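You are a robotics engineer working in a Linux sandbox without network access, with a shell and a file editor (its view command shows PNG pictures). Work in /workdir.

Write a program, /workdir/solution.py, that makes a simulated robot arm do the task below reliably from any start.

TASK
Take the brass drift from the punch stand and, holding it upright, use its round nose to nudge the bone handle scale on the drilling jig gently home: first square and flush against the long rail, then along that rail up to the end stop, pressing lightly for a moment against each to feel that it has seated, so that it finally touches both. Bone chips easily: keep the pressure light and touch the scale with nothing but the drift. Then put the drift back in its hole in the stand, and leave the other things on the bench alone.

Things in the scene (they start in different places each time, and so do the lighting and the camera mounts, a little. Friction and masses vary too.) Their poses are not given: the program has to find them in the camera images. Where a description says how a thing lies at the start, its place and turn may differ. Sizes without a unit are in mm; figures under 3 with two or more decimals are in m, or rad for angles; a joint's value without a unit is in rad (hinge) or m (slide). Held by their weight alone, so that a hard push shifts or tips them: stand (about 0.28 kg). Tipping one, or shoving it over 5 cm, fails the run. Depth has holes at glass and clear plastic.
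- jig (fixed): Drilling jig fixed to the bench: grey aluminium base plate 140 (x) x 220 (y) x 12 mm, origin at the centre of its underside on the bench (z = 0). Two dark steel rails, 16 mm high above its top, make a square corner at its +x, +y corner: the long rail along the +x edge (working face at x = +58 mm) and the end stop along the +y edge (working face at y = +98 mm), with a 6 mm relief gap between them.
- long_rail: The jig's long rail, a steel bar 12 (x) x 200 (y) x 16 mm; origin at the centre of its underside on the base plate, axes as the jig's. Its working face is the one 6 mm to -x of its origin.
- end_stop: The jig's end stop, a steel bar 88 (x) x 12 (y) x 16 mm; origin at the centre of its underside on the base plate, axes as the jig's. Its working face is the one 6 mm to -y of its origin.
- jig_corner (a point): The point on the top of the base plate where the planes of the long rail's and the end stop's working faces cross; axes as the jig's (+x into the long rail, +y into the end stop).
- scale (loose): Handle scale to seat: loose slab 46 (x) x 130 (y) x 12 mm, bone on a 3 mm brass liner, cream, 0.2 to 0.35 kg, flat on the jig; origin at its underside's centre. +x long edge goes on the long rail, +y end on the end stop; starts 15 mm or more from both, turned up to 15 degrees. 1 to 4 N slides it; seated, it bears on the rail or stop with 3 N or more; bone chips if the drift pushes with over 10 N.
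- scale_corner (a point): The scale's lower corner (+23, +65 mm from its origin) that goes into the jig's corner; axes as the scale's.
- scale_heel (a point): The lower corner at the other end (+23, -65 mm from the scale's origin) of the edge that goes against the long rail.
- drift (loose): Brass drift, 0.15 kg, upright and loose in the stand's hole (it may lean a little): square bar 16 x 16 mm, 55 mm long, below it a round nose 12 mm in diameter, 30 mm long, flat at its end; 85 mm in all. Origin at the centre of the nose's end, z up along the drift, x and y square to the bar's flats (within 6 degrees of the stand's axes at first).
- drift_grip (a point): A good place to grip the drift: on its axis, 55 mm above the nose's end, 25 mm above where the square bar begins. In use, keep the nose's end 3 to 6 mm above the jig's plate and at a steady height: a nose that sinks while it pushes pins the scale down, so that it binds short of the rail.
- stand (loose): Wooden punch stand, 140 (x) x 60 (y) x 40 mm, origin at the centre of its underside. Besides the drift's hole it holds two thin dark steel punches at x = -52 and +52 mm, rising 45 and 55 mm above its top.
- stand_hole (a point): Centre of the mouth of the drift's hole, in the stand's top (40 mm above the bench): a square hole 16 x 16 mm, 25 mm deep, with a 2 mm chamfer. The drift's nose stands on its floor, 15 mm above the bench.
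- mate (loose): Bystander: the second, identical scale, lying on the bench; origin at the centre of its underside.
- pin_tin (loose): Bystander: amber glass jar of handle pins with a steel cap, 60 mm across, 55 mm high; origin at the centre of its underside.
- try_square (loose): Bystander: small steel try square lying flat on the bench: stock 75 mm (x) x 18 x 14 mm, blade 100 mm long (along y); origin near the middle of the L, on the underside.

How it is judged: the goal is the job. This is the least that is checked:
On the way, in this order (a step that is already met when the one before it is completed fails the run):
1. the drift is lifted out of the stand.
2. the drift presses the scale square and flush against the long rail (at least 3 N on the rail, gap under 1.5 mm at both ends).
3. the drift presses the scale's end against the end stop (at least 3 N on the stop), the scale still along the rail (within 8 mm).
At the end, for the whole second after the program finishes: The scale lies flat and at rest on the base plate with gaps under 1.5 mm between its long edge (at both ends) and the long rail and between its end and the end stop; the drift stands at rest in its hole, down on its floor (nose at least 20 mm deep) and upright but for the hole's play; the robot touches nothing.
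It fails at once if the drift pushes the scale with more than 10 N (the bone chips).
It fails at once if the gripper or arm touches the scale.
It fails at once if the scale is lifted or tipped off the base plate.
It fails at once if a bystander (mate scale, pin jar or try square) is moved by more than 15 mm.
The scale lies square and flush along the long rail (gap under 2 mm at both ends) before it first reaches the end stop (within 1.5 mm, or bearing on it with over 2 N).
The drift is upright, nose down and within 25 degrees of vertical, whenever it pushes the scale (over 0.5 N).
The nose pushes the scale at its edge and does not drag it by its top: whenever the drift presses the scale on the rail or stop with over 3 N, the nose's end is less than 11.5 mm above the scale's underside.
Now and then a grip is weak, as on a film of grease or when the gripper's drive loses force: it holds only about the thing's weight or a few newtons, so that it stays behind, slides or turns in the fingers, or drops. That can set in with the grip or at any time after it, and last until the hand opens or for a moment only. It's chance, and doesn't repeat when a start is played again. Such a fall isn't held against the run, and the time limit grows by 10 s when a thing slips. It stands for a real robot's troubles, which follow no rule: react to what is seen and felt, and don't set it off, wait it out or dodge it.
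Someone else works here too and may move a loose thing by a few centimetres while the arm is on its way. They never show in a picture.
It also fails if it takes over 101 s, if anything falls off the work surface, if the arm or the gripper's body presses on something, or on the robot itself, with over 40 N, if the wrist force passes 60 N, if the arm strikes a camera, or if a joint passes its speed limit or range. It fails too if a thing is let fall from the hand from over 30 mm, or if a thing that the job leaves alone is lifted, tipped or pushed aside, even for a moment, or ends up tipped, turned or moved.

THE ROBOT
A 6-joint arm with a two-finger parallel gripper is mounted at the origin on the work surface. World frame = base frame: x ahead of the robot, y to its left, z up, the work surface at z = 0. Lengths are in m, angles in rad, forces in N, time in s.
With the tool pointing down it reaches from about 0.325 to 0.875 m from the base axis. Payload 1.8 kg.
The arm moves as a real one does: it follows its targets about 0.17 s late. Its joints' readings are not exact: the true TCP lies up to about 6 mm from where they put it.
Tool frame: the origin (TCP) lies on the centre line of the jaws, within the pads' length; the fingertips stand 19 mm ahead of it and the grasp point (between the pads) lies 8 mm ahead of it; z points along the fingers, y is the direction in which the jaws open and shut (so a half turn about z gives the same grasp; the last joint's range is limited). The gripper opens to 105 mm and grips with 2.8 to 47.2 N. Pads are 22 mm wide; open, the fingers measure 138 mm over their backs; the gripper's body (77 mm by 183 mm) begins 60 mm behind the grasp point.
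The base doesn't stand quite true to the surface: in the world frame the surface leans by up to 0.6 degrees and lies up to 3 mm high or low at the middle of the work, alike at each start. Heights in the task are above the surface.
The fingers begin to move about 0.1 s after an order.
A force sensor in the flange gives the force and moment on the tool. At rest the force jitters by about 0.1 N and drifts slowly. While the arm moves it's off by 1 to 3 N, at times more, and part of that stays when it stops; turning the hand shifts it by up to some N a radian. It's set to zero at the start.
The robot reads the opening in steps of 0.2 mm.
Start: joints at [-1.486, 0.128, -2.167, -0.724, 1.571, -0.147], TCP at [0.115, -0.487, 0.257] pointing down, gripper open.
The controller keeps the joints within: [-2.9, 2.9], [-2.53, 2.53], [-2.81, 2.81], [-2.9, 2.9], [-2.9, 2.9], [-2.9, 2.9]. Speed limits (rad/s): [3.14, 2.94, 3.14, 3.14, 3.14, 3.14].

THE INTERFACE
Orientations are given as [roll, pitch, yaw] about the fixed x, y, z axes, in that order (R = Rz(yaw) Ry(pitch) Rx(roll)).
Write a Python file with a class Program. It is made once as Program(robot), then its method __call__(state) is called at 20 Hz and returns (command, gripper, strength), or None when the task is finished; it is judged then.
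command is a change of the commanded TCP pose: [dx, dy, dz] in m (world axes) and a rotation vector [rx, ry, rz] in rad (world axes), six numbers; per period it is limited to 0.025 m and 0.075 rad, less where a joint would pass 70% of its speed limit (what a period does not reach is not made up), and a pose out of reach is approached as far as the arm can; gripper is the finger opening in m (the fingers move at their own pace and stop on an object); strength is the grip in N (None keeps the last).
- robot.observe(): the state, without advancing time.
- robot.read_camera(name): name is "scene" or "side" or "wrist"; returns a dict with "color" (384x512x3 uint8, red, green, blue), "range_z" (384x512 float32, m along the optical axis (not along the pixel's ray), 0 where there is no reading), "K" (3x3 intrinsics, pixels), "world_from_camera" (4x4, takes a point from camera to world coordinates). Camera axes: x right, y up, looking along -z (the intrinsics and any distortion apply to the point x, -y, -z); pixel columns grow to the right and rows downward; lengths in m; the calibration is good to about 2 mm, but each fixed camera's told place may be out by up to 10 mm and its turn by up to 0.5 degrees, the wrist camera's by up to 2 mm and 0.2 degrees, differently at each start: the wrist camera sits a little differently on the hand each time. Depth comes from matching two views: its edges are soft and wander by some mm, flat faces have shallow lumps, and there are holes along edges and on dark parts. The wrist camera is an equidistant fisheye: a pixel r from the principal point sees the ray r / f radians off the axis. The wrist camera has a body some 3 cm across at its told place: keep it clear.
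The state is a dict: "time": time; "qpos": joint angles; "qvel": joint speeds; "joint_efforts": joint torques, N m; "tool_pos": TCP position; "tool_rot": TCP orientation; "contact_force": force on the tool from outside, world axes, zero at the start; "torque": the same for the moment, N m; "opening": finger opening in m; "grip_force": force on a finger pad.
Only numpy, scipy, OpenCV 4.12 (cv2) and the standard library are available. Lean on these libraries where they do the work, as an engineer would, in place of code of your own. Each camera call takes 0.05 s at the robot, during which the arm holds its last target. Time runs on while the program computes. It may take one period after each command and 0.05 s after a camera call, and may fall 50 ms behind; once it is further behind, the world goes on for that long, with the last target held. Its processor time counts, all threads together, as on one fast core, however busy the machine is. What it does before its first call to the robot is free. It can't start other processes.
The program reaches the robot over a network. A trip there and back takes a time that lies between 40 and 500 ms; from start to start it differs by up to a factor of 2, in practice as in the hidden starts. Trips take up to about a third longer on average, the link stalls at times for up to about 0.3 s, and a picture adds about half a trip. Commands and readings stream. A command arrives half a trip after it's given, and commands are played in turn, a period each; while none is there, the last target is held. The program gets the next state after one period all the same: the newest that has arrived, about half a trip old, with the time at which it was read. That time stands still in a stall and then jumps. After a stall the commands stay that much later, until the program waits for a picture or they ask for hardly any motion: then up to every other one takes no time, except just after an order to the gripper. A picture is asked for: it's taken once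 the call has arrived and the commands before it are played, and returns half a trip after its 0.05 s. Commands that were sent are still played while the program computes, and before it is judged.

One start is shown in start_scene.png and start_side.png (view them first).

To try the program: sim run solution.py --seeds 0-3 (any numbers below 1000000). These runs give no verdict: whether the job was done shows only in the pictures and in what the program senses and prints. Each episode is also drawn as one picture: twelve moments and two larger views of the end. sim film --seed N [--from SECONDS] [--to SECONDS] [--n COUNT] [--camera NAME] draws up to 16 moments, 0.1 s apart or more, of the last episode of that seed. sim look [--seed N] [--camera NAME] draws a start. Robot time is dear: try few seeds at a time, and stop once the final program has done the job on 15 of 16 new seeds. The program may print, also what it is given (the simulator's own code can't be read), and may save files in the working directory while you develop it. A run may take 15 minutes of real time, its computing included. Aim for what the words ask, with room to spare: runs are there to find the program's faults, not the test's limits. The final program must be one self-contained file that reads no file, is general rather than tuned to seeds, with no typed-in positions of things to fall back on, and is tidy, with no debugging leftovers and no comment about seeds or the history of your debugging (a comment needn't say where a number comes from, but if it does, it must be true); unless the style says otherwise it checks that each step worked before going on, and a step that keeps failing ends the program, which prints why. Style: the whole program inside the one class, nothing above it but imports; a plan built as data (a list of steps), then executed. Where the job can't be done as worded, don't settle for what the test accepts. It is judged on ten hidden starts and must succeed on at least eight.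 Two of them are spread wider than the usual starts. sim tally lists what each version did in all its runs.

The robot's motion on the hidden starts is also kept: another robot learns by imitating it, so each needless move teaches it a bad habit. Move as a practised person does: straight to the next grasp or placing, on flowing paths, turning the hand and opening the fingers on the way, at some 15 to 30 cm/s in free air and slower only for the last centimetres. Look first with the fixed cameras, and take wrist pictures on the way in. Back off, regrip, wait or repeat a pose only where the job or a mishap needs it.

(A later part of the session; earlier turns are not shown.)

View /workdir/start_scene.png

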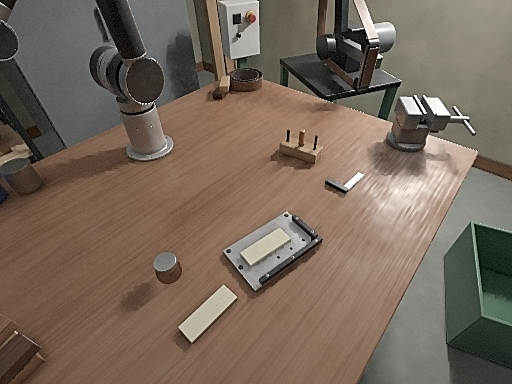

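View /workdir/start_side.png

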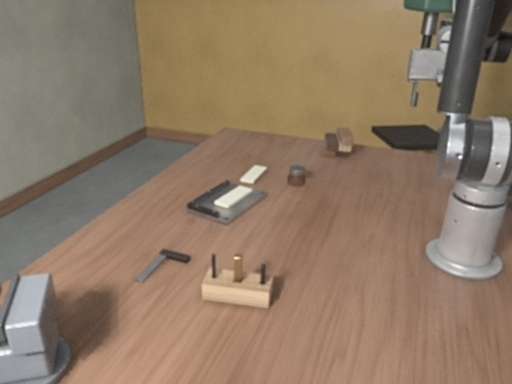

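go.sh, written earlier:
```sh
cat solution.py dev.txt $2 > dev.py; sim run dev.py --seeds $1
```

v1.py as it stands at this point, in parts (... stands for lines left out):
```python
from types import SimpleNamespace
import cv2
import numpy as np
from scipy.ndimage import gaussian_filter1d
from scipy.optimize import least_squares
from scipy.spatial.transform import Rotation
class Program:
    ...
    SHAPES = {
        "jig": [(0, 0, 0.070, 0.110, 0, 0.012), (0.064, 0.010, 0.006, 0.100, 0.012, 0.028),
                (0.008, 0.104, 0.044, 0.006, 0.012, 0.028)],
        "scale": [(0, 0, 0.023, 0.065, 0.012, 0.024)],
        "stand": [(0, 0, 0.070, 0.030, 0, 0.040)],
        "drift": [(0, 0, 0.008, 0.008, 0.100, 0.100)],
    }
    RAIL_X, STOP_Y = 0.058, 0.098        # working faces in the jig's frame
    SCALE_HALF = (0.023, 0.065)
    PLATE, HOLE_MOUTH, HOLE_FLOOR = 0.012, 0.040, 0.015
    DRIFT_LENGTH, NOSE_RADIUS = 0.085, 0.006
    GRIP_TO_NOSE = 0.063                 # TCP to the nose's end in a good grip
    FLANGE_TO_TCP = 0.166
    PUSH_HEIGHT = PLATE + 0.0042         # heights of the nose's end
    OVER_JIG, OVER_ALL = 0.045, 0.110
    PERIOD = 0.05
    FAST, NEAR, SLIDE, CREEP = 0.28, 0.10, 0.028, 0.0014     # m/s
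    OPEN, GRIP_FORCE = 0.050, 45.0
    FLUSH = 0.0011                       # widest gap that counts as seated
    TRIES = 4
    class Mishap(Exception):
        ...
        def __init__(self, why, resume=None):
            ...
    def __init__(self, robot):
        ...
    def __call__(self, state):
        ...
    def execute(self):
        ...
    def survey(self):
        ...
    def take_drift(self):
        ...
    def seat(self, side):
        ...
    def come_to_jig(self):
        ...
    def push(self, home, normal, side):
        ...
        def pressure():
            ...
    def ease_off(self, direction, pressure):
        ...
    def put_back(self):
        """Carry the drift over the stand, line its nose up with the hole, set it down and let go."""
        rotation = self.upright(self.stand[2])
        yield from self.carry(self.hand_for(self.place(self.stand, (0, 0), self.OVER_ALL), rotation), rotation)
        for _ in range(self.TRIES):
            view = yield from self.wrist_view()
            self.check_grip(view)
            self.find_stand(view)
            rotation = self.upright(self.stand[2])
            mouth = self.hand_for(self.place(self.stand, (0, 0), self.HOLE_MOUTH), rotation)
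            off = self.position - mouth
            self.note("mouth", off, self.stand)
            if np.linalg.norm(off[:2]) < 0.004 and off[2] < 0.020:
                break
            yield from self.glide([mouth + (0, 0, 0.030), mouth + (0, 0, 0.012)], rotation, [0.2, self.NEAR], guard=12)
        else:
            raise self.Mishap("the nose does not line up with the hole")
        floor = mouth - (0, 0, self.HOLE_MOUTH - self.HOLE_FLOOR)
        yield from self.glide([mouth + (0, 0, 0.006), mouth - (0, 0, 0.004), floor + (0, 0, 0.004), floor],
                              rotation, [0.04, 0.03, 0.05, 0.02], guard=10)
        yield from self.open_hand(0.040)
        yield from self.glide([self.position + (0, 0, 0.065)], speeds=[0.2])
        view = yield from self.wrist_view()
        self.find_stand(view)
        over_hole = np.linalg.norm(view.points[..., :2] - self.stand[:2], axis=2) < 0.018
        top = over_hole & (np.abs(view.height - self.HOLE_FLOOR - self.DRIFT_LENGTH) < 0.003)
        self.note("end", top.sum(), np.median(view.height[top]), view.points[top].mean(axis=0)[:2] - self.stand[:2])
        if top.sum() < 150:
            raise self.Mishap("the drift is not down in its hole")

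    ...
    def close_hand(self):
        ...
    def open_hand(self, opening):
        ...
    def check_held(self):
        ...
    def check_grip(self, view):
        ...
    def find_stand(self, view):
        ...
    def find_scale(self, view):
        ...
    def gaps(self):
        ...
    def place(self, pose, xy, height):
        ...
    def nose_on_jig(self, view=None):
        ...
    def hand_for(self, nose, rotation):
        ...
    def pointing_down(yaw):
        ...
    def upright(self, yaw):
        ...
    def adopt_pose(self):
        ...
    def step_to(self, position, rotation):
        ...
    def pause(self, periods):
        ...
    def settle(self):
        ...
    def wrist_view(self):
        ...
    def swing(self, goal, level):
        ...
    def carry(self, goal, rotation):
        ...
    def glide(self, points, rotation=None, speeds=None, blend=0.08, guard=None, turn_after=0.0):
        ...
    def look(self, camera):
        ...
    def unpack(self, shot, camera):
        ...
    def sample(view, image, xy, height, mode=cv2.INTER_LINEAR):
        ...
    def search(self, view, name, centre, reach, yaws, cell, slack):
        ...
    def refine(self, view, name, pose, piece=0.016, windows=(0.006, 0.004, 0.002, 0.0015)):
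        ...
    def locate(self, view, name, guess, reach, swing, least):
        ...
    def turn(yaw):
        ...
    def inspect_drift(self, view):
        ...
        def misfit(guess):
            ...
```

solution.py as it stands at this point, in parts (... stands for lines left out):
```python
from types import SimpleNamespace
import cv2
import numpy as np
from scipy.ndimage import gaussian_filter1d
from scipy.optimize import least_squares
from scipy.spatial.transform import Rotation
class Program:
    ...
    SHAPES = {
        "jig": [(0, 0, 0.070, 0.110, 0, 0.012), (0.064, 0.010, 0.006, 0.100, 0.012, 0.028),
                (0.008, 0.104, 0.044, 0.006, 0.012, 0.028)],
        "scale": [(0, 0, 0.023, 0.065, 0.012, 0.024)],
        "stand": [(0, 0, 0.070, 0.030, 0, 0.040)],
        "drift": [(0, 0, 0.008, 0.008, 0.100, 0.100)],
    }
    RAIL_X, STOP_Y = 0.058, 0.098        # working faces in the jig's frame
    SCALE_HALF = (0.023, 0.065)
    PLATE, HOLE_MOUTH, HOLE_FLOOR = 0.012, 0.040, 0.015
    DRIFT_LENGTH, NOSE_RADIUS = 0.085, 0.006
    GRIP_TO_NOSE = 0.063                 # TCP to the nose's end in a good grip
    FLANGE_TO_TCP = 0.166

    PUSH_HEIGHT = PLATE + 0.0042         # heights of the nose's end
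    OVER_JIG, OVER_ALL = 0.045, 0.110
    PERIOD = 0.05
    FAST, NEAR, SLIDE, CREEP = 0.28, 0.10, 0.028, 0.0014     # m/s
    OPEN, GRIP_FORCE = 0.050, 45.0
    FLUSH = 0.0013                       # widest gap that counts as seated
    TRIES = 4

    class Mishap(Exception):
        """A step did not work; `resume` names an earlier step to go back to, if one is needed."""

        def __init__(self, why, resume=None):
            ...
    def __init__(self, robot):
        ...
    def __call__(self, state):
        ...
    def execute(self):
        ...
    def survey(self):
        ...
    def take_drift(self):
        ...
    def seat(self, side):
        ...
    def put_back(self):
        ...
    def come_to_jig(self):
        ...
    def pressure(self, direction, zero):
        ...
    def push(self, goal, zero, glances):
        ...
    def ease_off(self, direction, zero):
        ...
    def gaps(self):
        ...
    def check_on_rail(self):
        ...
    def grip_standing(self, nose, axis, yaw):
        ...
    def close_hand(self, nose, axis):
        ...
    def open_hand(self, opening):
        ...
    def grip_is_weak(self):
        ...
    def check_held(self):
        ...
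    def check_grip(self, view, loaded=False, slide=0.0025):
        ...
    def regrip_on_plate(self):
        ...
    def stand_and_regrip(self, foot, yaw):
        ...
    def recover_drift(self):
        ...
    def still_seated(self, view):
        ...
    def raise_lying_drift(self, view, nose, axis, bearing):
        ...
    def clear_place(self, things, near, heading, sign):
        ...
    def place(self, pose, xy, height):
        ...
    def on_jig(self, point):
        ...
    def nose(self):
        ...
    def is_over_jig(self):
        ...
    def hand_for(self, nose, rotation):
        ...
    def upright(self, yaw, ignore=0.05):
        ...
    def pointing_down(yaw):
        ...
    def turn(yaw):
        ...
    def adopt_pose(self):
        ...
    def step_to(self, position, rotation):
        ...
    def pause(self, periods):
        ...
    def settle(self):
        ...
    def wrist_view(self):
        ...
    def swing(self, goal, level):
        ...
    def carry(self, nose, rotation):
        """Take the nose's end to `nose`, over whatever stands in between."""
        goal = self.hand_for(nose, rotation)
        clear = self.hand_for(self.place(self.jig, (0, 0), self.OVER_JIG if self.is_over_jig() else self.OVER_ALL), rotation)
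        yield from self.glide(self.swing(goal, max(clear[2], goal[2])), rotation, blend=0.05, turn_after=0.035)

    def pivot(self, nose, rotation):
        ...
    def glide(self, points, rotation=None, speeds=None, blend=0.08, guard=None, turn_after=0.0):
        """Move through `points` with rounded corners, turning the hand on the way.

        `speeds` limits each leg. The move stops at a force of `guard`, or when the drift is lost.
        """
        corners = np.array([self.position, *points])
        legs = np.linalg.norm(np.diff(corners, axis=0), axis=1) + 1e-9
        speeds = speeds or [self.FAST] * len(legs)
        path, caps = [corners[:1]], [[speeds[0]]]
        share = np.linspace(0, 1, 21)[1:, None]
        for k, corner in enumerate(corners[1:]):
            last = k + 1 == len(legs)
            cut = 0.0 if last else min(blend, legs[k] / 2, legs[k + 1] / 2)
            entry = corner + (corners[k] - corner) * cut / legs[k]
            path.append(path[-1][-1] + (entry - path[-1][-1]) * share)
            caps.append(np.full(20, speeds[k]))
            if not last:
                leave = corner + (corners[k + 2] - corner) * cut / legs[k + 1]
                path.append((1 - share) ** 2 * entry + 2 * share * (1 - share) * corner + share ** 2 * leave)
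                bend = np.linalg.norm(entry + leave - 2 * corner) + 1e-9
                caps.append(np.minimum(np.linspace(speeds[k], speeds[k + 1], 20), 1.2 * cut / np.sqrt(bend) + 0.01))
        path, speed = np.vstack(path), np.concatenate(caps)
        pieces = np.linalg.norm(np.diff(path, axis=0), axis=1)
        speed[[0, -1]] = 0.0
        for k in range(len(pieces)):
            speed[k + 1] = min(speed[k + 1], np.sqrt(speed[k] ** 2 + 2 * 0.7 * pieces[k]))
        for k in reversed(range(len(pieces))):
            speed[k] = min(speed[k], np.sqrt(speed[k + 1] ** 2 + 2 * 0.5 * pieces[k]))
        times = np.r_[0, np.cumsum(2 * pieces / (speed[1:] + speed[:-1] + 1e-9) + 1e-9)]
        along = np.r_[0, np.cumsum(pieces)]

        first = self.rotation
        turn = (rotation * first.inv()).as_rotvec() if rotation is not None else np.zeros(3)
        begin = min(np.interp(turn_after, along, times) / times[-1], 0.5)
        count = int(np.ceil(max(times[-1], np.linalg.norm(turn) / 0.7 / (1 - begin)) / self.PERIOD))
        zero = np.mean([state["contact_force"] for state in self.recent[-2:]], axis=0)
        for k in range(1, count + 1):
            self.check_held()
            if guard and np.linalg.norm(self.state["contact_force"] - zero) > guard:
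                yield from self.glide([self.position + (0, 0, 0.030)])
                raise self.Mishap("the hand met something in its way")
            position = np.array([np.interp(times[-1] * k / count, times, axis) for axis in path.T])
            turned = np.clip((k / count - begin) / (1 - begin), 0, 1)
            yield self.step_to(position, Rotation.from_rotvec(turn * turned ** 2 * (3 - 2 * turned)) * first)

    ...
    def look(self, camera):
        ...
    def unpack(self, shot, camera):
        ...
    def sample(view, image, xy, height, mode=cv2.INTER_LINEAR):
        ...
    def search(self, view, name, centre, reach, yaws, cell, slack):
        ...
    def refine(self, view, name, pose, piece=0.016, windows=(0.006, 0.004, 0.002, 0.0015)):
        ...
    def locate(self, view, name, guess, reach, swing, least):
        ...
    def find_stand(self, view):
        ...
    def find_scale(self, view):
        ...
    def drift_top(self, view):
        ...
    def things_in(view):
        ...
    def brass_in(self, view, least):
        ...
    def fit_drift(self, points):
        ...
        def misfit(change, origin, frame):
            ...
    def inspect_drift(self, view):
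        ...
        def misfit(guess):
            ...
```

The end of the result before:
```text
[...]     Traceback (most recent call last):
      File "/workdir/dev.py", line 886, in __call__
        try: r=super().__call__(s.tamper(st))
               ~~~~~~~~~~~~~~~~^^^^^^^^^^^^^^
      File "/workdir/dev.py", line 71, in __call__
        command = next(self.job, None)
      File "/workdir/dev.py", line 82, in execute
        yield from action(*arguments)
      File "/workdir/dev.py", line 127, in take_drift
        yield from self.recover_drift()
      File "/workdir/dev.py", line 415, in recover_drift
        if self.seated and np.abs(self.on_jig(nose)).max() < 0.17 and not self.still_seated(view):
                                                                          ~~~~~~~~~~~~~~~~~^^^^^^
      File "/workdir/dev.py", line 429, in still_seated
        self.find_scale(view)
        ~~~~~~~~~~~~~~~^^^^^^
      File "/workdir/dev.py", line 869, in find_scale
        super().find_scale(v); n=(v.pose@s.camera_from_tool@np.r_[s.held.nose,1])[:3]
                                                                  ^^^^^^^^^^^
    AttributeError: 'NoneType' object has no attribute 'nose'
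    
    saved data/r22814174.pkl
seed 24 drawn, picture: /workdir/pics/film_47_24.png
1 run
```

```bash
cd /workdir; python3 - <<'E'
s=open('solution.py').read()
def rep(a,b):
    global s
    assert s.count(a)==1,(a,s.count(a)); s=s.replace(a,b)
rep('''                yield from self.glide([self.position + (0, 0, 0.030)])
''','''                ahead = np.clip(self.position - self.state["tool_pos"], -0.014, 0.014)
                yield self.step_to(self.position - ahead, self.rotation)  # take back what is not yet travelled
                yield from self.glide([self.position + (0, 0, 0.020)])
''')
rep("FLUSH = 0.0013                       # widest gap that counts as seated","FLUSH = 0.0015                       # widest measured gap that counts as seated; gaps read a little wide")
open('solution.py','w').write(s)
s=open('dev.txt').read()
s=s.replace("np.r_[s.held.nose,1]","np.r_[s.held.nose if s.held else (0,0,0),1]");open('dev.txt','w').write(s)
E
cat -n solution.py; awk 'length>120' solution.py | wc -l;  sh go.sh 24 drop2.txt; sh go.sh 21 drop2.txt
```

```text
     1	from types import SimpleNamespace
     2	
     3	import cv2
     4	import numpy as np
     5	from scipy.ndimage import gaussian_filter1d
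     6	from scipy.optimize import least_squares
     7	from scipy.spatial.transform import Rotation
     8	
     9	
    10	class Program:
    11	    """Seat the bone scale in the jig's corner with the brass drift, then put the drift back.
    12	
    13	    Lengths are in metres. A pose on the bench is (x, y, yaw); a "height" is measured from the bench.
    14	    Every step is a generator that yields one arm command per period.
    15	    """
    16	
    17	    # Things as boxes in their own frames: (x, y, half x, half y, bottom height, top height).
    18	    SHAPES = {
    19	        "jig": [(0, 0, 0.070, 0.110, 0, 0.012), (0.064, 0.010, 0.006, 0.100, 0.012, 0.028),
    20	                (0.008, 0.104, 0.044, 0.006, 0.012, 0.028)],
    21	        "scale": [(0, 0, 0.023, 0.065, 0.012, 0.024)],
    22	        "stand": [(0, 0, 0.070, 0.030, 0, 0.040)],
    23	        "drift": [(0, 0, 0.008, 0.008, 0.100, 0.100)],
    24	    }
    25	    RAIL_X, STOP_Y = 0.058, 0.098        # working faces in the jig's frame
    26	    SCALE_HALF = (0.023, 0.065)
    27	    PLATE, HOLE_MOUTH, HOLE_FLOOR = 0.012, 0.040, 0.015
    28	    DRIFT_LENGTH, NOSE_RADIUS = 0.085, 0.006
    29	    GRIP_TO_NOSE = 0.063                 # TCP to the nose's end in a good grip
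    30	    FLANGE_TO_TCP = 0.166
    31	
    32	    PUSH_HEIGHT = PLATE + 0.0042         # heights of the nose's end
    33	    OVER_JIG, OVER_ALL = 0.045, 0.110
    34	    PERIOD = 0.05
    35	    FAST, NEAR, SLIDE, CREEP = 0.28, 0.10, 0.028, 0.0014     # m/s
    36	    OPEN, GRIP_FORCE = 0.050, 45.0
    37	    FLUSH = 0.0015                       # widest measured gap that counts as seated; gaps read a little wide
    38	    TRIES = 4
    39	
    40	    class Mishap(Exception):
    41	        """A step did not work; `resume` names an earlier step to go back to, if one is needed."""
    42	
    43	        def __init__(self, why, resume=None):
    44	            super().__init__(why)
    45	            self.resume = resume
    46	
    47	    def __init__(self, robot):
    48	        self.robot = robot
    49	        self.plan = [
    50	            ("survey", self.survey, ()),
    51	            ("take drift", self.take_drift, ()),
    52	            ("seat on rail", self.seat, ("rail",)),
    53	            ("seat on stop", self.seat, ("stop",)),
    54	            ("put drift back", self.put_back, ()),
    55	        ]
    56	        self.job = self.execute()
    57	        self.state, self.recent = None, []
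    58	        self.position = self.rotation = None     # commanded TCP pose
    59	        self.opening = self.OPEN
    60	        self.rays, self.depth_gain, self.camera_from_tool = {}, None, None
    61	        self.bench = self.jig = self.stand = None
    62	        self.scale = None                        # pose in the jig's frame, while the nose is beside it
    63	        self.held = None                         # the drift's pose in the hand, while it is held
    64	        self.lost_at = None                      # where to look for the drift if it is not in the stand
    65	        self.clutter = None                      # points of everything that stands on the bench
    66	        self.seated = set()
    67	
    68	    def __call__(self, state):
    69	        self.state = state
    70	        self.recent = self.recent[-9:] + [state]
    71	        command = next(self.job, None)
    72	        return None if command is None else (command, self.opening, self.GRIP_FORCE)
    73	
    74	    def execute(self):
    75	        self.adopt_pose()
    76	        names = [name for name, _, _ in self.plan]
    77	        failures = dict.fromkeys(names, 0)
    78	        index = 0
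    79	        while index < len(self.plan):
    80	            name, action, arguments = self.plan[index]
    81	            try:
    82	                yield from action(*arguments)
    83	                index += 1
    84	            except self.Mishap as mishap:
    85	                failures[name] += 1
    86	                print(f"{self.state['time']:.1f} s, {name}: {mishap}")
    87	                if failures[name] >= self.TRIES:
    88	                    print(f"Stopping: '{name}' failed {self.TRIES} times.")
    89	                    return
    90	                index = names.index(mishap.resume or name)
    91	                if self.held is None:
    92	                    index = min(index, names.index("take drift"))
    93	                self.scale = None
    94	                yield from self.settle()
    95	        print("Done: the scale is seated and the drift is back in the stand.")
    96	
    97	    # ------------------------------------------------------------------- steps
    98	
    99	    def survey(self):
   100	        """Find the jig and the stand roughly, with a fixed camera."""
   101	        if self.camera_from_tool is None:
   102	            tool = np.eye(4)
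   103	            tool[:3, :3], tool[:3, 3] = self.rotation.as_matrix(), self.position
   104	            self.camera_from_tool = np.linalg.inv(self.robot.read_camera("wrist")["world_from_camera"]) @ tool
   105	        wanted = {"jig": (np.arange(-3.1, 3.1, 0.15), 0.006), "stand": (np.arange(-1.5, 1.6, 0.15), 0.007)}
   106	        found, clutter = {}, []
   107	        for camera, least in (("scene", 0.2), ("side", 0.33)):
   108	            view = self.look(camera)
   109	            clutter.append(self.things_in(view))
   110	            for name in wanted.keys() - found.keys():
   111	                yaws, slack = wanted[name]
   112	                pose, seen = self.search(view, name, np.array([0.53, 0.0]), (0.35, 0.6), yaws, 0.008, slack)
   113	                if seen > least:
   114	                    found[name] = pose
   115	            if len(found) == len(wanted):
   116	                self.jig, self.stand = found["jig"], found["stand"]
   117	                self.bench, self.clutter = view.bench, np.vstack(clutter)
   118	                return
   119	            yield from self.pause(1)
   120	        raise self.Mishap("the fixed cameras don't show the jig and the stand")
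   121	
   122	    def take_drift(self):
   123	        """Look at the drift from just above, and grip its bar across the flats."""
   124	        if self.state["opening"] < 0.025:
   125	            yield from self.open_hand(self.OPEN)
   126	        if self.lost_at is not None:
   127	            yield from self.recover_drift()
   128	            return
   129	        self.opening = self.OPEN
   130	        hover = self.place(self.stand, (0, 0), 0.140)
   131	        yield from self.glide(self.swing(hover, hover[2]), self.pointing_down(self.stand[2]))
   132	        view = yield from self.wrist_view()
   133	        self.find_stand(view)
   134	        top = self.drift_top(view)
   135	        if self.depth_gain is None:  # the drift's known height calibrates the wrist camera's depth
   136	            self.depth_gain = (self.HOLE_FLOOR + self.DRIFT_LENGTH) / np.median(view.height[top])
   137	            view = self.unpack(view.shot, "wrist")
   138	            self.find_stand(view)
   139	        guess = np.r_[view.points[top].mean(axis=0)[:2], self.stand[2]]
   140	        head = self.refine(view, "drift", guess, 0.004, (0.002, 0.0015, 0.001, 0.001))
   141	        axis = np.r_[(head[:2] - self.stand[:2]) / 0.072, 1.0]  # a leaning drift pivots half way down the hole
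   142	        nose = self.place(head, (0, 0), self.HOLE_FLOOR + self.DRIFT_LENGTH) - self.DRIFT_LENGTH * axis
   143	        yield from self.grip_standing(nose, axis, self.stand[2] + np.clip(head[2] - self.stand[2], -0.11, 0.11))
   144	
   145	    def seat(self, side):
   146	        """Push the scale against the long rail or the end stop, press, and check that it lies home."""
   147	        if side in self.seated:
   148	            return
   149	        if self.held.slipped:
   150	            yield from self.regrip_on_plate()
   151	        beside = self.scale is not None
   152	        if not beside:
   153	            yield from self.come_to_jig()
   154	        (x, y, yaw), (half_x, half_y) = self.scale, self.SCALE_HALF
   155	        room = self.NOSE_RADIUS + 0.007
   156	        if side == "rail":
   157	            start = np.array([x - (half_x + room) / np.cos(yaw), y])
   158	            home = np.array([self.RAIL_X - 2 * half_x - self.NOSE_RADIUS, y])
   159	            # A scale that lies close to the end stop is steered away from it a little.
   160	            home[1] -= np.clip(y - 0.018, 0, 0.15 * (home[0] - start[0]))
   161	        else:
   162	            self.check_on_rail()
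   163	            # Pushing off centre, and slightly towards the rail, keeps both ends on the rail.
   164	            start = np.array([x - 0.013, y - half_y - room - 0.002])
   165	            home = start + (self.STOP_Y - 2 * half_y - self.NOSE_RADIUS - start[1]) * np.array([0.07, 1])
   166	
   167	        if beside:  # round the scale's corner
   168	            lane = x - half_x - room - 0.002
   169	            route = [((lane, self.on_jig(self.nose())[1]), self.PUSH_HEIGHT + 0.001),
   170	                     ((lane, start[1]), self.PUSH_HEIGHT), (start, self.PUSH_HEIGHT)]
   171	            speeds = [0.05, 0.15, self.NEAR]
   172	        else:
   173	            route, speeds = [(start, self.OVER_JIG - 0.007), (start, self.PUSH_HEIGHT)], [0.15, 0.05]
   174	        rotation = self.upright(self.jig[2])
   175	        points = [self.hand_for(self.place(self.jig, *spot), rotation) for spot in route]
   176	        yield from self.glide(points, rotation, speeds, blend=0.010, guard=8)
   177	
   178	        # The fingers can't feel the drift turn between them, so the grip is looked at on the way.
   179	        travel = np.linalg.norm(home - start) - 0.007
   180	        glances = np.linspace(travel, 0, int(travel / 0.030) + 2)[1:-1] if side == "rail" else [np.inf] * beside
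   181	        direction = np.r_[self.turn(self.jig[2]) @ (home - start) / np.linalg.norm(home - start), 0]
   182	        zero = np.median([state["torque"] for state in self.recent], axis=0)
   183	        try:
   184	            goal = self.hand_for(self.place(self.jig, home, self.PUSH_HEIGHT), rotation)
   185	            firm = yield from self.push(goal, zero, list(glances))
   186	            view = self.look("wrist")
   187	            self.check_grip(view, loaded=True)
   188	            self.find_scale(view)
   189	            self.check_on_rail()
   190	            if side == "stop" and self.gaps()[1] > self.FLUSH:
   191	                raise self.Mishap(f"the scale is {1000 * self.gaps()[1]:.1f} mm short of the stop")
   192	            if not firm:
   193	                self.held.slipped = True
   194	                raise self.Mishap("the pressure did not build up")
   195	        except self.Mishap:
   196	            yield from self.ease_off(direction, zero)
   197	            raise
   198	        self.seated.add(side)
   199	        print(f"Seated on the {side} with {self.pressure(direction, zero):.1f} N; "
   200	              "gaps: rail {:.1f} mm, stop {:.1f} mm".format(*1000 * np.array(self.gaps())))
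   201	        if side == "stop" or self.held.slipped:
   202	            yield from self.ease_off(direction, zero)
   203	
   204	    def put_back(self):
   205	        """Carry the drift over the stand, line its nose up with the hole, set it down and let go."""
   206	        if self.held.slipped and self.is_over_jig():
   207	            yield from self.regrip_on_plate()
   208	        rotation = self.upright(self.stand[2])
   209	        yield from self.carry(self.place(self.stand, (0, 0), self.OVER_ALL), rotation)
   210	        for _ in range(self.TRIES):
   211	            view = yield from self.wrist_view()
   212	            self.check_grip(view)
   213	            self.find_stand(view)
   214	            rotation = self.upright(self.stand[2])
   215	            mouth = self.hand_for(self.place(self.stand, (0, 0), self.HOLE_MOUTH), rotation)
   216	            off = self.position - mouth
   217	            if np.linalg.norm(off[:2]) < 0.004 and 0.004 < off[2] < 0.020:
   218	                break
   219	            yield from self.glide([mouth + (0, 0, 0.030), mouth + (0, 0, 0.012)], rotation, [0.2, self.NEAR], guard=12)
   220	        else:
   221	            raise self.Mishap("the nose does not line up with the hole")
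   222	        floor = mouth - (0, 0, self.HOLE_MOUTH - self.HOLE_FLOOR)
   223	        yield from self.glide([mouth + (0, 0, 0.006), mouth - (0, 0, 0.004), floor + (0, 0, 0.004), floor],
   224	                              rotation, [0.04, 0.03, 0.05, 0.02], guard=10)
   225	        yield from self.open_hand(0.040)
   226	        yield from self.glide([self.position + (0, 0, 0.065)], self.pointing_down(self.stand[2]), [0.2])
   227	        view = yield from self.wrist_view()
   228	        self.find_stand(view)
   229	        self.drift_top(view)
   230	
   231	    # ----------------------------------------------------------------- pushing
   232	
   233	    def come_to_jig(self):
   234	        """Carry the drift over the jig's open side, and look at the jig, the scale and the grip."""
   235	        yield from self.carry(self.place(self.jig, (-0.050, 0), self.OVER_JIG), self.upright(self.jig[2]))
   236	        view = yield from self.wrist_view()
   237	        self.check_grip(view, slide=0.007)  # a small slide on the way is simply allowed for
   238	        if self.held.slipped:
   239	            raise self.Mishap("the drift has slipped in the fingers")
   240	        self.held.at_first = self.held.nose[2], self.held.pitch
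   241	        self.find_scale(view)
   242	
   243	    def pressure(self, direction, zero):
   244	        """The nose's push along `direction`, from the wrist's moment, which is far quieter than its force."""
   245	        moment = self.state["torque"] - zero
   246	        lever = self.rotation.apply(self.held.nose + (0, 0, self.FLANGE_TO_TCP))[2]
   247	        return np.dot((-moment[1], moment[0]), direction[:2]) / lever
   248	
   249	    def push(self, goal, zero, glances):
   250	        """Slide the scale until the TCP nears `goal`, then creep on until it bears firmly; True if it does.
   251	
   252	        `glances` are the distances from `goal` at which the grip is checked.
   253	        """
   254	        direction = (goal - self.position) / np.linalg.norm(goal - self.position)
   255	        friction, speed, firm, last_time = [0.0], 0.0, 0, None
   256	        while firm < 6:
   257	            self.check_held()
   258	            left = (goal - self.position) @ direction
   259	            if left < -0.0045:
   260	                return False
   261	            if self.grip_is_weak() or (glances and left < glances[0]):
   262	                glances = glances[1:]
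< truncated lines 263-680 >
...    shape = self.SHAPES[name]
   681	        size = max(np.hypot(abs(x) + hx, abs(y) + hy) for x, y, hx, hy, _, _ in shape) + 0.012
   682	        n, m = int(size / cell), np.ceil(np.ones(2) * reach / cell).astype(int)
   683	        grid = np.dstack(np.mgrid[-n - m[0]:n + m[0] + 1, -n - m[1]:n + m[1] + 1]) * cell + centre
   684	        patch = np.dstack(np.mgrid[-n:n + 1, -n:n + 1]) * cell
   685	        evidence = {}
   686	        for top in {box[5] for box in shape}:
   687	            above = self.sample(view, view.height, grid, top, cv2.INTER_NEAREST) - top
   688	            evidence[top] = (np.abs(above) < slack).astype(np.float32), (above < -slack).astype(np.float32)
   689	        best = (-np.inf, None)
   690	        for yaw in yaws:
   691	            local = patch @ self.turn(yaw)
   692	            score = area = 0.0
   693	            for top, (there, absent) in evidence.items():
   694	                outside = np.min([np.maximum(np.abs(local[..., 0] - x) - hx, np.abs(local[..., 1] - y) - hy)
   695	                                  for x, y, hx, hy, _, z in shape if z == top], axis=0)
   696	                face = np.clip(0.5 - outside / cell, 0, 1).astype(np.float32)
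   697	                rim = (outside < 0.012) * (1 - face)
   698	                score = (score + cv2.matchTemplate(there, face - rim, cv2.TM_CCORR)
   699	                         - cv2.matchTemplate(absent, face, cv2.TM_CCORR))
   700	                area += face.sum()
   701	            peak = np.unravel_index(np.argmax(score), score.shape)
   702	            if score[peak] / area > best[0]:
   703	                best = (score[peak] / area, np.r_[centre + (peak - m) * cell, yaw])
   704	        return best[1], best[0]
   705	
   706	    def refine(self, view, name, pose, piece=0.016, windows=(0.006, 0.004, 0.002, 0.0015)):
   707	        """Fit (x, y, yaw) to the colour edges of a shape's outline, as far as the camera sees it."""
   708	        eye = np.r_[(view.pose[:2, 3] - pose[:2]) @ self.turn(pose[2]), view.pose[2, 3]]
   709	        pieces = []
   710	        for x, y, hx, hy, bottom, top in self.SHAPES[name]:
   711	            for normal, out, half in (((1, 0), hx, hy), ((-1, 0), hx, hy), ((0, 1), hy, hx), ((0, -1), hy, hx)):
   712	                normal, along = np.array(normal), np.array([-normal[1], normal[0]])
   713	                middle = (x, y) + normal * out
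   714	                if (eye[:2] - middle) @ normal * (top - bottom) / (eye[2] - top) > 0.001:
   715	                    continue  # the side face shows here, and its two edges could be confused
   716	                count = max(2, round(2 * half / piece))
   717	                pieces += [(*(middle + along * (half - 0.001) * ((2 * k + 1) / count - 1)), *normal,
   718	                            0.8 * half / count, top) for k in range(count)]
   719	        middle, normal, half, top = np.split(np.array(pieces), [2, 4, 5], axis=1)
   720	        along = normal[:, ::-1] * (-1, 1)
   721	        step, across = 0.0003, np.arange(-20, 21) * 0.0003
   722	        local = (middle[:, None, None] + along[:, None, None] * (half * np.linspace(-1, 1, 7))[..., None, None]
   723	                 + normal[:, None, None] * across[:, None]).reshape(len(middle), -1, 2)
   724	        lever = np.sum(normal * middle[:, ::-1] * (-1, 1), axis=1)
   725	        pose = pose.copy()
   726	        for window in windows:
   727	            turn = self.turn(pose[2])
   728	            xy = pose[:2] + local @ turn.T
   729	            above = (self.sample(view, view.height, xy, top, cv2.INTER_NEAREST) - top).reshape(len(xy), 7, -1)
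   730	            clear = ((above > 0.007).mean(axis=(1, 2)) < 0.05) & ((np.abs(above) < 0.003).mean(axis=(1, 2)) > 0.08)
   731	            profile = self.sample(view, view.color, xy, top).reshape(len(xy), 7, -1, 3).mean(axis=1)
   732	            slope = np.nan_to_num(gaussian_filter1d(profile, 1.3, axis=1, order=1))
   733	            if name == "scale":  # cream on grey: the fall in yellowness is not fooled by shadows or glare
   734	                slope = np.maximum(slope @ (-1, -1, 2), 0)
   735	            else:
   736	                slope = np.linalg.norm(slope, axis=2)
   737	            slope *= np.exp(-0.5 * (across / window) ** 2)
   738	            peak = np.clip(slope.argmax(axis=1), 1, len(across) - 2)
   739	            a, b, c = (slope[np.arange(len(peak)), peak + k] for k in (-1, 0, 1))
   740	            offset = across[peak] + step * np.clip(0.5 * (c - a) / (2 * b - a - c + 1e-9), -1, 1)
   741	            design = np.c_[normal @ turn.T, lever / 0.05]
   742	            change, trust = np.zeros(3), clear * np.minimum(b / 4, 1)
   743	            for spread in (window, window / 2, window / 4, 0.0005):
   744	                weight = trust / (1 + ((offset - design @ change) / spread) ** 2)
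   745	                change = np.linalg.solve(design.T * weight @ design + 0.002 * np.eye(3), design.T * weight @ offset)
   746	            pose += change / (1, 1, 0.05)
   747	        return pose
   748	
   749	    def locate(self, view, name, guess, reach, swing, least):
   750	        """Measure a thing's pose in a wrist picture, starting from a guess."""
   751	        yaws = guess[2] + np.arange(-swing, swing + 0.01, 0.1)
   752	        pose, _ = self.search(view, name, guess[:2], reach, yaws, 0.005, 0.003)
   753	        pose, seen = self.search(view, name, pose[:2], 0.008, pose[2] + np.linspace(-0.075, 0.075, 7), 0.002, 0.003)
   754	        if seen < least:
   755	            raise self.Mishap(f"the wrist camera doesn't show the {name}", None if self.held else "survey")
   756	        self.bench = view.bench
   757	        return self.refine(view, name, pose)
   758	
   759	    def find_stand(self, view):
   760	        self.stand = self.locate(view, "stand", self.stand, 0.08, 0.6, 0.25)
   761	
   762	    def find_scale(self, view):
   763	        """Measure the jig, and the scale in the jig's frame."""
   764	        self.jig = self.locate(view, "jig", self.jig, 0.03, 0.2, 0.25)
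   765	        scale = self.locate(view, "scale", self.jig, 0.06, 0.5, 0.5)
   766	        self.scale = np.r_[self.on_jig(scale), scale[2] - self.jig[2]]
   767	
   768	    def drift_top(self, view):
   769	        """The pixels of the drift's top face; it must stand down on the hole's floor."""
   770	        over_hole = np.linalg.norm(view.points[..., :2] - self.stand[:2], axis=2) < 0.022
   771	        top = over_hole & (np.abs(view.height - self.HOLE_FLOOR - self.DRIFT_LENGTH) < 0.0035)
   772	        if top.sum() < 200:
   773	            self.lost_at = self.stand[:2]
   774	            raise self.Mishap("the drift is not down in its hole")
   775	        return top
   776	
   777	    @staticmethod
   778	    def things_in(view):
   779	        """A thinned-out cloud of what stands on the bench, as rows of (x, y, z, height)."""
   780	        raised = ((view.height > 0.009) & (view.height < 0.115)).astype(np.uint8)
   781	        solid = cv2.morphologyEx(raised, cv2.MORPH_OPEN, np.ones((3, 3), np.uint8))  # without the smear at edges
   782	        return np.dstack([view.points[::2, ::2], view.height[::2, ::2]])[solid[::2, ::2] > 0]
   783	
   784	    def brass_in(self, view, least):
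   785	        """The points of the largest brass-coloured thing near where the drift was lost, if it has `least`."""
   786	        red, green, blue = view.color.transpose(2, 0, 1)
   787	        near = np.linalg.norm(view.points[..., :2] - self.lost_at, axis=2) < 0.3
   788	        from_stand = np.abs((view.points[..., :2] - self.stand[:2]) @ self.turn(self.stand[2]))
   789	        wood = (from_stand < (0.074, 0.034)).all(axis=2) & (view.height < 0.043)
   790	        yellow = (green - blue > 0.22 * red + 2) & (2 * green > 1.01 * (red + blue))
   791	        mask = near & yellow & ~wood & (view.height > 0.004) & (view.height < 0.135)
   792	        joined = cv2.morphologyEx(mask.astype(np.uint8), cv2.MORPH_CLOSE, np.ones((5, 5), np.uint8))
   793	        labels = cv2.connectedComponents(joined)[1]
   794	        sizes = np.bincount(labels[mask], minlength=1)
   795	        return view.points[mask & (labels == sizes.argmax())] if sizes.max() >= least else None
   796	
   797	    def fit_drift(self, points):
   798	        """Fit the drift's shape to its points: the nose's end, and the drift's axes as a matrix."""
   799	        points = points[::len(points) // 500 + 1].astype(float)
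   800	        middle = points.mean(axis=0)
   801	        lengthwise = np.linalg.svd(points - middle, full_matrices=False)[2][0]
   802	
   803	        def misfit(change, origin, frame):
   804	            x, y, z = (Rotation.from_rotvec(change[3:] / 40) * frame).inv().apply(points - origin - change[:3] / 1000).T
   805	            bar = np.maximum(np.maximum(np.abs(x), np.abs(y)) - 0.008, np.abs(z - 0.015) - 0.0275)
   806	            nose = np.maximum(np.hypot(x, y) - self.NOSE_RADIUS, np.abs(z + 0.020) - 0.0225)
   807	            return 1000 * np.minimum(bar, nose)
   808	
   809	        if np.percentile(points[:, 2], 97) - self.place(middle, (0, 0), 0.0)[2] > 0.072:  # standing
   810	            head = points[points[:, 2] > np.percentile(points[:, 2], 97) - 0.003].mean(axis=0)
   811	            starts = [(head - (0, 0, self.DRIFT_LENGTH / 2), Rotation.from_euler("z", yaw)) for yaw in (-0.5, 0, 0.5)]
   812	        else:
   813	            ends = np.percentile((points - middle) @ lengthwise, (1, 99))
   814	            origin = middle + ends.mean() * lengthwise - (0, 0, 0.006)
   815	            starts = [(origin, Rotation.align_vectors([way * lengthwise, (0, 0, 1)], [(0, 0, 1), (1, 0, 0)],
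   816	                                                      weights=(np.inf, 1))[0]) for way in (-1, 1)]
   817	        fit, origin, frame = min(((least_squares(misfit, np.zeros(6), args=start, loss="cauchy", max_nfev=40), *start)
   818	                                  for start in starts), key=lambda result: result[0].cost)
   819	        frame = (Rotation.from_rotvec(fit.x[3:] / 40) * frame).as_matrix()
   820	        return origin + fit.x[:3] / 1000 - frame[:, 2] * self.DRIFT_LENGTH / 2, frame
   821	
   822	    def inspect_drift(self, view):
   823	        """Measure the held drift: its nose's end in the tool frame, and its pitch about the jaws' axis."""
   824	        tool = view.pose @ self.camera_from_tool
   825	        points = view.points[140:330, 190:320].reshape(-1, 3)
   826	        points = (points[np.isfinite(points[:, 0])] - tool[:3, 3]) @ tool[:3, :3]
   827	        near = points[(np.abs(points[:, 0]) < 0.035) & (np.abs(points[:, 2] + 0.005) < 0.035)]
   828	        profile = near[np.abs(near[:, 1]) < 0.004][:, [0, 2]]
   829	        if len(profile) < 150:
   830	            raise self.Mishap("the drift doesn't show between the fingers")
   831	
   832	        def misfit(guess):
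   833	            """Distance of the points from the bar's top or front face."""
   834	            front, down = ((profile - guess[:2] / 1000) @ self.turn(-guess[2] / 50)).T
   835	            beyond = np.hypot(np.maximum(-0.006 - front, 0), np.maximum(down - 0.045, 0))
   836	            return 1000 * np.where(beyond > 0, 0.003, np.maximum(front - 0.008, -down))
   837	
   838	        top = np.percentile(profile[:, 1], 10)
   839	        start = np.median(profile[profile[:, 1] < top + 0.001, 0]), top
   840	        fits = [least_squares(misfit, np.r_[1000 * np.array(start), 50 * pitch], loss="cauchy", f_scale=0.6,
   841	                              max_nfev=25) for pitch in (-0.4, 0, 0.4)]
   842	        x, z, pitch = min(fits, key=lambda fit: fit.cost).x / (1000, 1000, 50)
   843	
   844	        # The bar is the only brass between the grey pads: its middle gives the sideways place.
   845	        across, down = np.meshgrid(np.arange(-60, 61) * 0.0002, np.linspace(0.004, 0.030, 12))
   846	        face = np.dstack([x + down * np.sin(pitch) + 0.008 * np.cos(pitch), across,
   847	                          z + down * np.cos(pitch) - 0.008 * np.sin(pitch)]) @ tool[:3, :3].T + tool[:3, 3]
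   848	        height = face[..., 2] - face[..., :2] @ view.bench[:2] - view.bench[2]
   849	        color = self.sample(view, view.color, face[..., :2], height).mean(axis=0)
   850	        brass = np.convolve(color[:, 0] - color[:, 2], np.ones(81), "valid")
   851	        y = across[0, 40 + brass.argmax()]
   852	        return np.array([x + 0.085 * np.sin(pitch), y, z + 0.085 * np.cos(pitch)]), pitch
2
seed 24: ran (35.47 s, 0.49 s of it while the program computed)
  peaks (forces smoothed over 0.04 s; joint_speed as a share of its limit): {'wrist_N': 6.02, 'joint_speed': 0.24}
  printed:
      0.3 kind 1
      8.2 scale [ -9.174  -2.9   -54.611] gaps [47.757 35.9  ] nose h 39.9997
      14.7 press True left -1.113 F 5.4562 max 5.5139 fric 0.4361
      14.9 scale [34.707 -2.532 -3.016] gaps [ 0.489 35.532] nose h 4.6402
    Seated on the rail with 5.5 N; gaps: rail 0.5 mm, stop 35.5 mm
      22.0 press True left -1.4143 F 5.5581 max 5.5581 fric 0.3125
      22.2 scale [34.353 32.697 -7.421] gaps [1.13  0.303] nose h 5.134
    Seated on the stop with 5.5 N; gaps: rail 1.1 mm, stop 0.3 mm
      23.4 WEAK 0.0
    23.8 s, put drift back: the drift has left the fingers
      27.1 fit 486 [ 0.516 -0.119  0.007] [0.002 0.018 1.   ] [ 1.    -0.02  -0.002]
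      27.1 scale [34.846 33.308 -4.843] gaps [ 0.469 -0.308] nose h 137.9829
    Done: the scale is seated and the drift is back in the stand.
    saved data/r22858704.pkl
seed 24 drawn, picture: /workdir/pics/film_48_24.png
1 run
seed 21: ran (37.75 s, 0.61 s of it while the program computed)
  peaks (forces smoothed over 0.04 s; joint_speed as a share of its limit): {'wrist_N': 56.32, 'joint_speed': 0.46}
  printed:
      0.4 kind 0
      8.6 scale [  -4.984    5.172 -194.571] gaps [52.985 27.828] nose h 40.9699
      8.9 WEAK 0.0
    9.7 s, seat on rail: the hand met something in its way
      10.7 hand [-15.745  -0.2    85.781] -0.171 0.064 43.4686
    10.7 s, seat on rail: the drift has slipped in the fingers
      11.2 hand [-16.64   -0.2    85.622] -0.187 0.064 43.4685
      11.2 scale [  -4.97     5.233 -193.189] gaps [52.878 27.767] nose h 12.4711
      12.2 hand [-17.055   0.8    85.54 ] -0.1831 0.064 43.4687
      16.2 scale [  -5.054    5.166 -195.269] gaps [53.103 27.834] nose h 34.238
      22.1 press True left -0.3614 F 5.6015 max 5.6015 fric 0.3583
      22.3 scale [35.046  3.578  0.782] gaps [ 0.005 29.422] nose h 4.584
    Seated on the rail with 5.6 N; gaps: rail 0.0 mm, stop 29.4 mm
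      29.6 press True left -2.0711 F 5.6599 max 5.6599 fric 0.1947
      29.8 scale [34.542 32.863  2.932] gaps [0.649 0.137] nose h 4.7016
    Seated on the stop with 5.6 N; gaps: rail 0.6 mm, stop 0.1 mm
    Done: the scale is seated and the drift is back in the stand.
    saved data/r22883099.pkl
seed 21 drawn, picture: /workdir/pics/film_49_21.png
1 run
```

```bash
cd /workdir; python3 - <<'E'
s=open('solution.py').read()
def rep(a,b):
    global s
    assert s.count(a)==1,(a,s.count(a)); s=s.replace(a,b)
a=s.index("        (x, y, yaw), (half_x, half_y) = self.scale, self.SCALE_HALF\n        room");b=s.index("        # The fingers can't feel")
s=s[:a]+'''        start, home = self.aim(side)
        if beside:  # round the scale's corner
            lane = self.scale[0] - self.SCALE_HALF[0] - self.NOSE_RADIUS - self.ROOM - 0.002
            route = [((lane, self.on_jig(self.nose())[1]), self.PUSH_HEIGHT + 0.001),
                     ((lane, start[1]), self.PUSH_HEIGHT), (start, self.PUSH_HEIGHT)]
            speeds = [0.05, 0.15, self.NEAR]
        else:
            route, speeds = [(start, self.OVER_JIG - 0.007), (start, self.PUSH_HEIGHT)], [0.15, 0.05]
        rotation = self.upright(self.jig[2])
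        points = [self.hand_for(self.place(self.jig, *spot), rotation) for spot in route]
        yield from self.glide(points, rotation, speeds, blend=0.010, guard=8)

'''+s[b:]
rep('''        travel = np.linalg.norm(home - start) - 0.007
        glances = np.linspace(travel, 0, int(travel / 0.030) + 2)[1:-1] if side == "rail" else [np.inf] * beside
''','''        travel = np.linalg.norm(home - start) - self.ROOM
        if side == "rail":
            glances = list(np.linspace(travel, 0, max(int(travel / 0.030), 0) + 2)[1:-1])
        else:  # this push is across the pads, so one look before it is enough
            glances = [np.inf] if beside else []
''')
rep("zero, list(glances))","zero, glances)")
rep('''    def pressure(self''','''    def aim(self, side):
        """Where the nose starts a push, and where it will be once the scale is home, in the jig's frame."""
        (x, y, yaw), (half_x, half_y) = self.scale, self.SCALE_HALF
        clear = self.NOSE_RADIUS + self.ROOM
        if side == "rail":
            start = np.array([x - (half_x + clear) / np.cos(yaw), y])
            travel = self.RAIL_X - 2 * half_x - self.NOSE_RADIUS - start[0]
            # A scale that lies close to the end stop is steered away from it a little.
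            return start, start + (travel, -np.clip(y - 0.018, 0, 0.15 * travel))
        self.check_on_rail()
        # Pushing off centre, and slightly towards the rail, keeps both ends on the rail.
        start = np.array([x - 0.013, y - half_y - clear - 0.002])
        travel = self.STOP_Y - 2 * half_y - self.NOSE_RADIUS - start[1]
        return start, start + (0.07 * travel, travel)

    def pressure(self''')
rep("    PERIOD = 0.05\n","    ROOM = 0.007                         # between the nose and the scale before a push\n    PERIOD = 0.05\n")
rep("    FLANGE_TO_TCP = 0.166\n","    FLANGE_TO_TCP = 0.166                # from the force sensor, for the lever of a push\n")
rep("and 0.004 < off[2] < 0.020:","and off[2] < 0.020:")
rep('''        if self.depth_gain is None:  # the''','''        if self.seated == {"rail", "stop"}:  # it slid out of the fingers into its hole, and the job is done
            return
        if self.depth_gain is None:  # the''')
rep('''        if self.held.slipped and self.is_over_jig():''','''        if self.held is None:
            return
        if self.held.slipped and self.is_over_jig():''')
rep('''        clear = self.hand_for(self.place(self.jig, (0, 0), self.OVER_JIG if self.is_over_jig() else self.OVER_ALL), rotation)
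''','''        height = self.OVER_JIG if self.is_over_jig() else self.OVER_ALL
        clear = self.hand_for(self.place(self.jig, (0, 0), height), rotation)
''')
rep('''            x, y, z = (Rotation.from_rotvec(change[3:] / 40) * frame).inv().apply(points - origin - change[:3] / 1000).T
''','''            turned = Rotation.from_rotvec(change[3:] / 40) * frame
            x, y, z = turned.inv().apply(points - origin - change[:3] / 1000).T
''')
open('solution.py','w').write(s)
E
awk 'length>120' solution.py; sim run solution.py --seeds 100-107 | grep -v drawn
```

```text
        yield from self.glide([grip + 0.020 * back, grip + 0.005 * back, grip], None, [self.NEAR, 0.03, 0.008], guard=12)
seed 100: ran (28.75 s, 0.33 s of it while the program computed)
  peaks (forces smoothed over 0.04 s; joint_speed as a share of its limit): {'wrist_N': 5.74, 'joint_speed': 0.22}
  printed:
    Seated on the rail with 5.4 N; gaps: rail 0.5 mm, stop 36.1 mm
    Seated on the stop with 5.6 N; gaps: rail 1.1 mm, stop 0.4 mm
    Done: the scale is seated and the drift is back in the stand.
seed 101: ran (31.25 s, 0.35 s of it while the program computed)
  peaks (forces smoothed over 0.04 s; joint_speed as a share of its limit): {'wrist_N': 6.03, 'joint_speed': 0.25}
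  printed:
    Seated on the rail with 5.6 N; gaps: rail 0.3 mm, stop 29.6 mm
    Seated on the stop with 5.5 N; gaps: rail 0.9 mm, stop 0.3 mm
    Done: the scale is seated and the drift is back in the stand.
seed 102: ran (28.25 s, 0.38 s of it while the program computed)
  peaks (forces smoothed over 0.04 s; joint_speed as a share of its limit): {'wrist_N': 5.66, 'joint_speed': 0.18}
  printed:
    Seated on the rail with 5.6 N; gaps: rail 0.2 mm, stop 56.6 mm
    Seated on the stop with 5.5 N; gaps: rail 0.3 mm, stop 0.2 mm
    Done: the scale is seated and the drift is back in the stand.
seed 103: ran (28.48 s, 0.36 s of it while the program computed)
  peaks (forces smoothed over 0.04 s; joint_speed as a share of its limit): {'wrist_N': 6.07, 'joint_speed': 0.18}
  printed:
    Seated on the rail with 5.6 N; gaps: rail 0.5 mm, stop 51.4 mm
    Seated on the stop with 5.7 N; gaps: rail 0.7 mm, stop -0.0 mm
    Done: the scale is seated and the drift is back in the stand.
seed 104: ran (28.85 s, 0.33 s of it while the program computed)
  peaks (forces smoothed over 0.04 s; joint_speed as a share of its limit): {'wrist_N': 5.66, 'joint_speed': 0.22}
  printed:
    Seated on the rail with 5.4 N; gaps: rail 0.2 mm, stop 33.9 mm
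    Seated on the stop with 5.5 N; gaps: rail 0.7 mm, stop -0.4 mm
    Done: the scale is seated and the drift is back in the stand.
seed 105: ran (27.86 s, 0.33 s of it while the program computed)
  peaks (forces smoothed over 0.04 s; joint_speed as a share of its limit): {'wrist_N': 5.78, 'joint_speed': 0.22}
  printed:
    Seated on the rail with 5.4 N; gaps: rail -0.3 mm, stop 41.1 mm
    Seated on the stop with 5.4 N; gaps: rail 0.1 mm, stop -0.0 mm
    Done: the scale is seated and the drift is back in the stand.
seed 106: ran (31.77 s, 0.35 s of it while the program computed)
  peaks (forces smoothed over 0.04 s; joint_speed as a share of its limit): {'wrist_N': 6.04, 'joint_speed': 0.27}
  printed:
    Seated on the rail with 5.7 N; gaps: rail 0.3 mm, stop 38.3 mm
    Seated on the stop with 5.9 N; gaps: rail 0.8 mm, stop 0.5 mm
    Done: the scale is seated and the drift is back in the stand.
seed 107: ran (28.93 s, 0.28 s of it while the program computed)
  peaks (forces smoothed over 0.04 s; joint_speed as a share of its limit): {'wrist_N': 6.14, 'joint_speed': 0.32}
  printed:
    Seated on the rail with 5.5 N; gaps: rail 0.1 mm, stop 52.2 mm
    Seated on the stop with 5.8 N; gaps: rail 0.5 mm, stop 0.2 mm
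    Done: the scale is seated and the drift is back in the stand.
8 run
```

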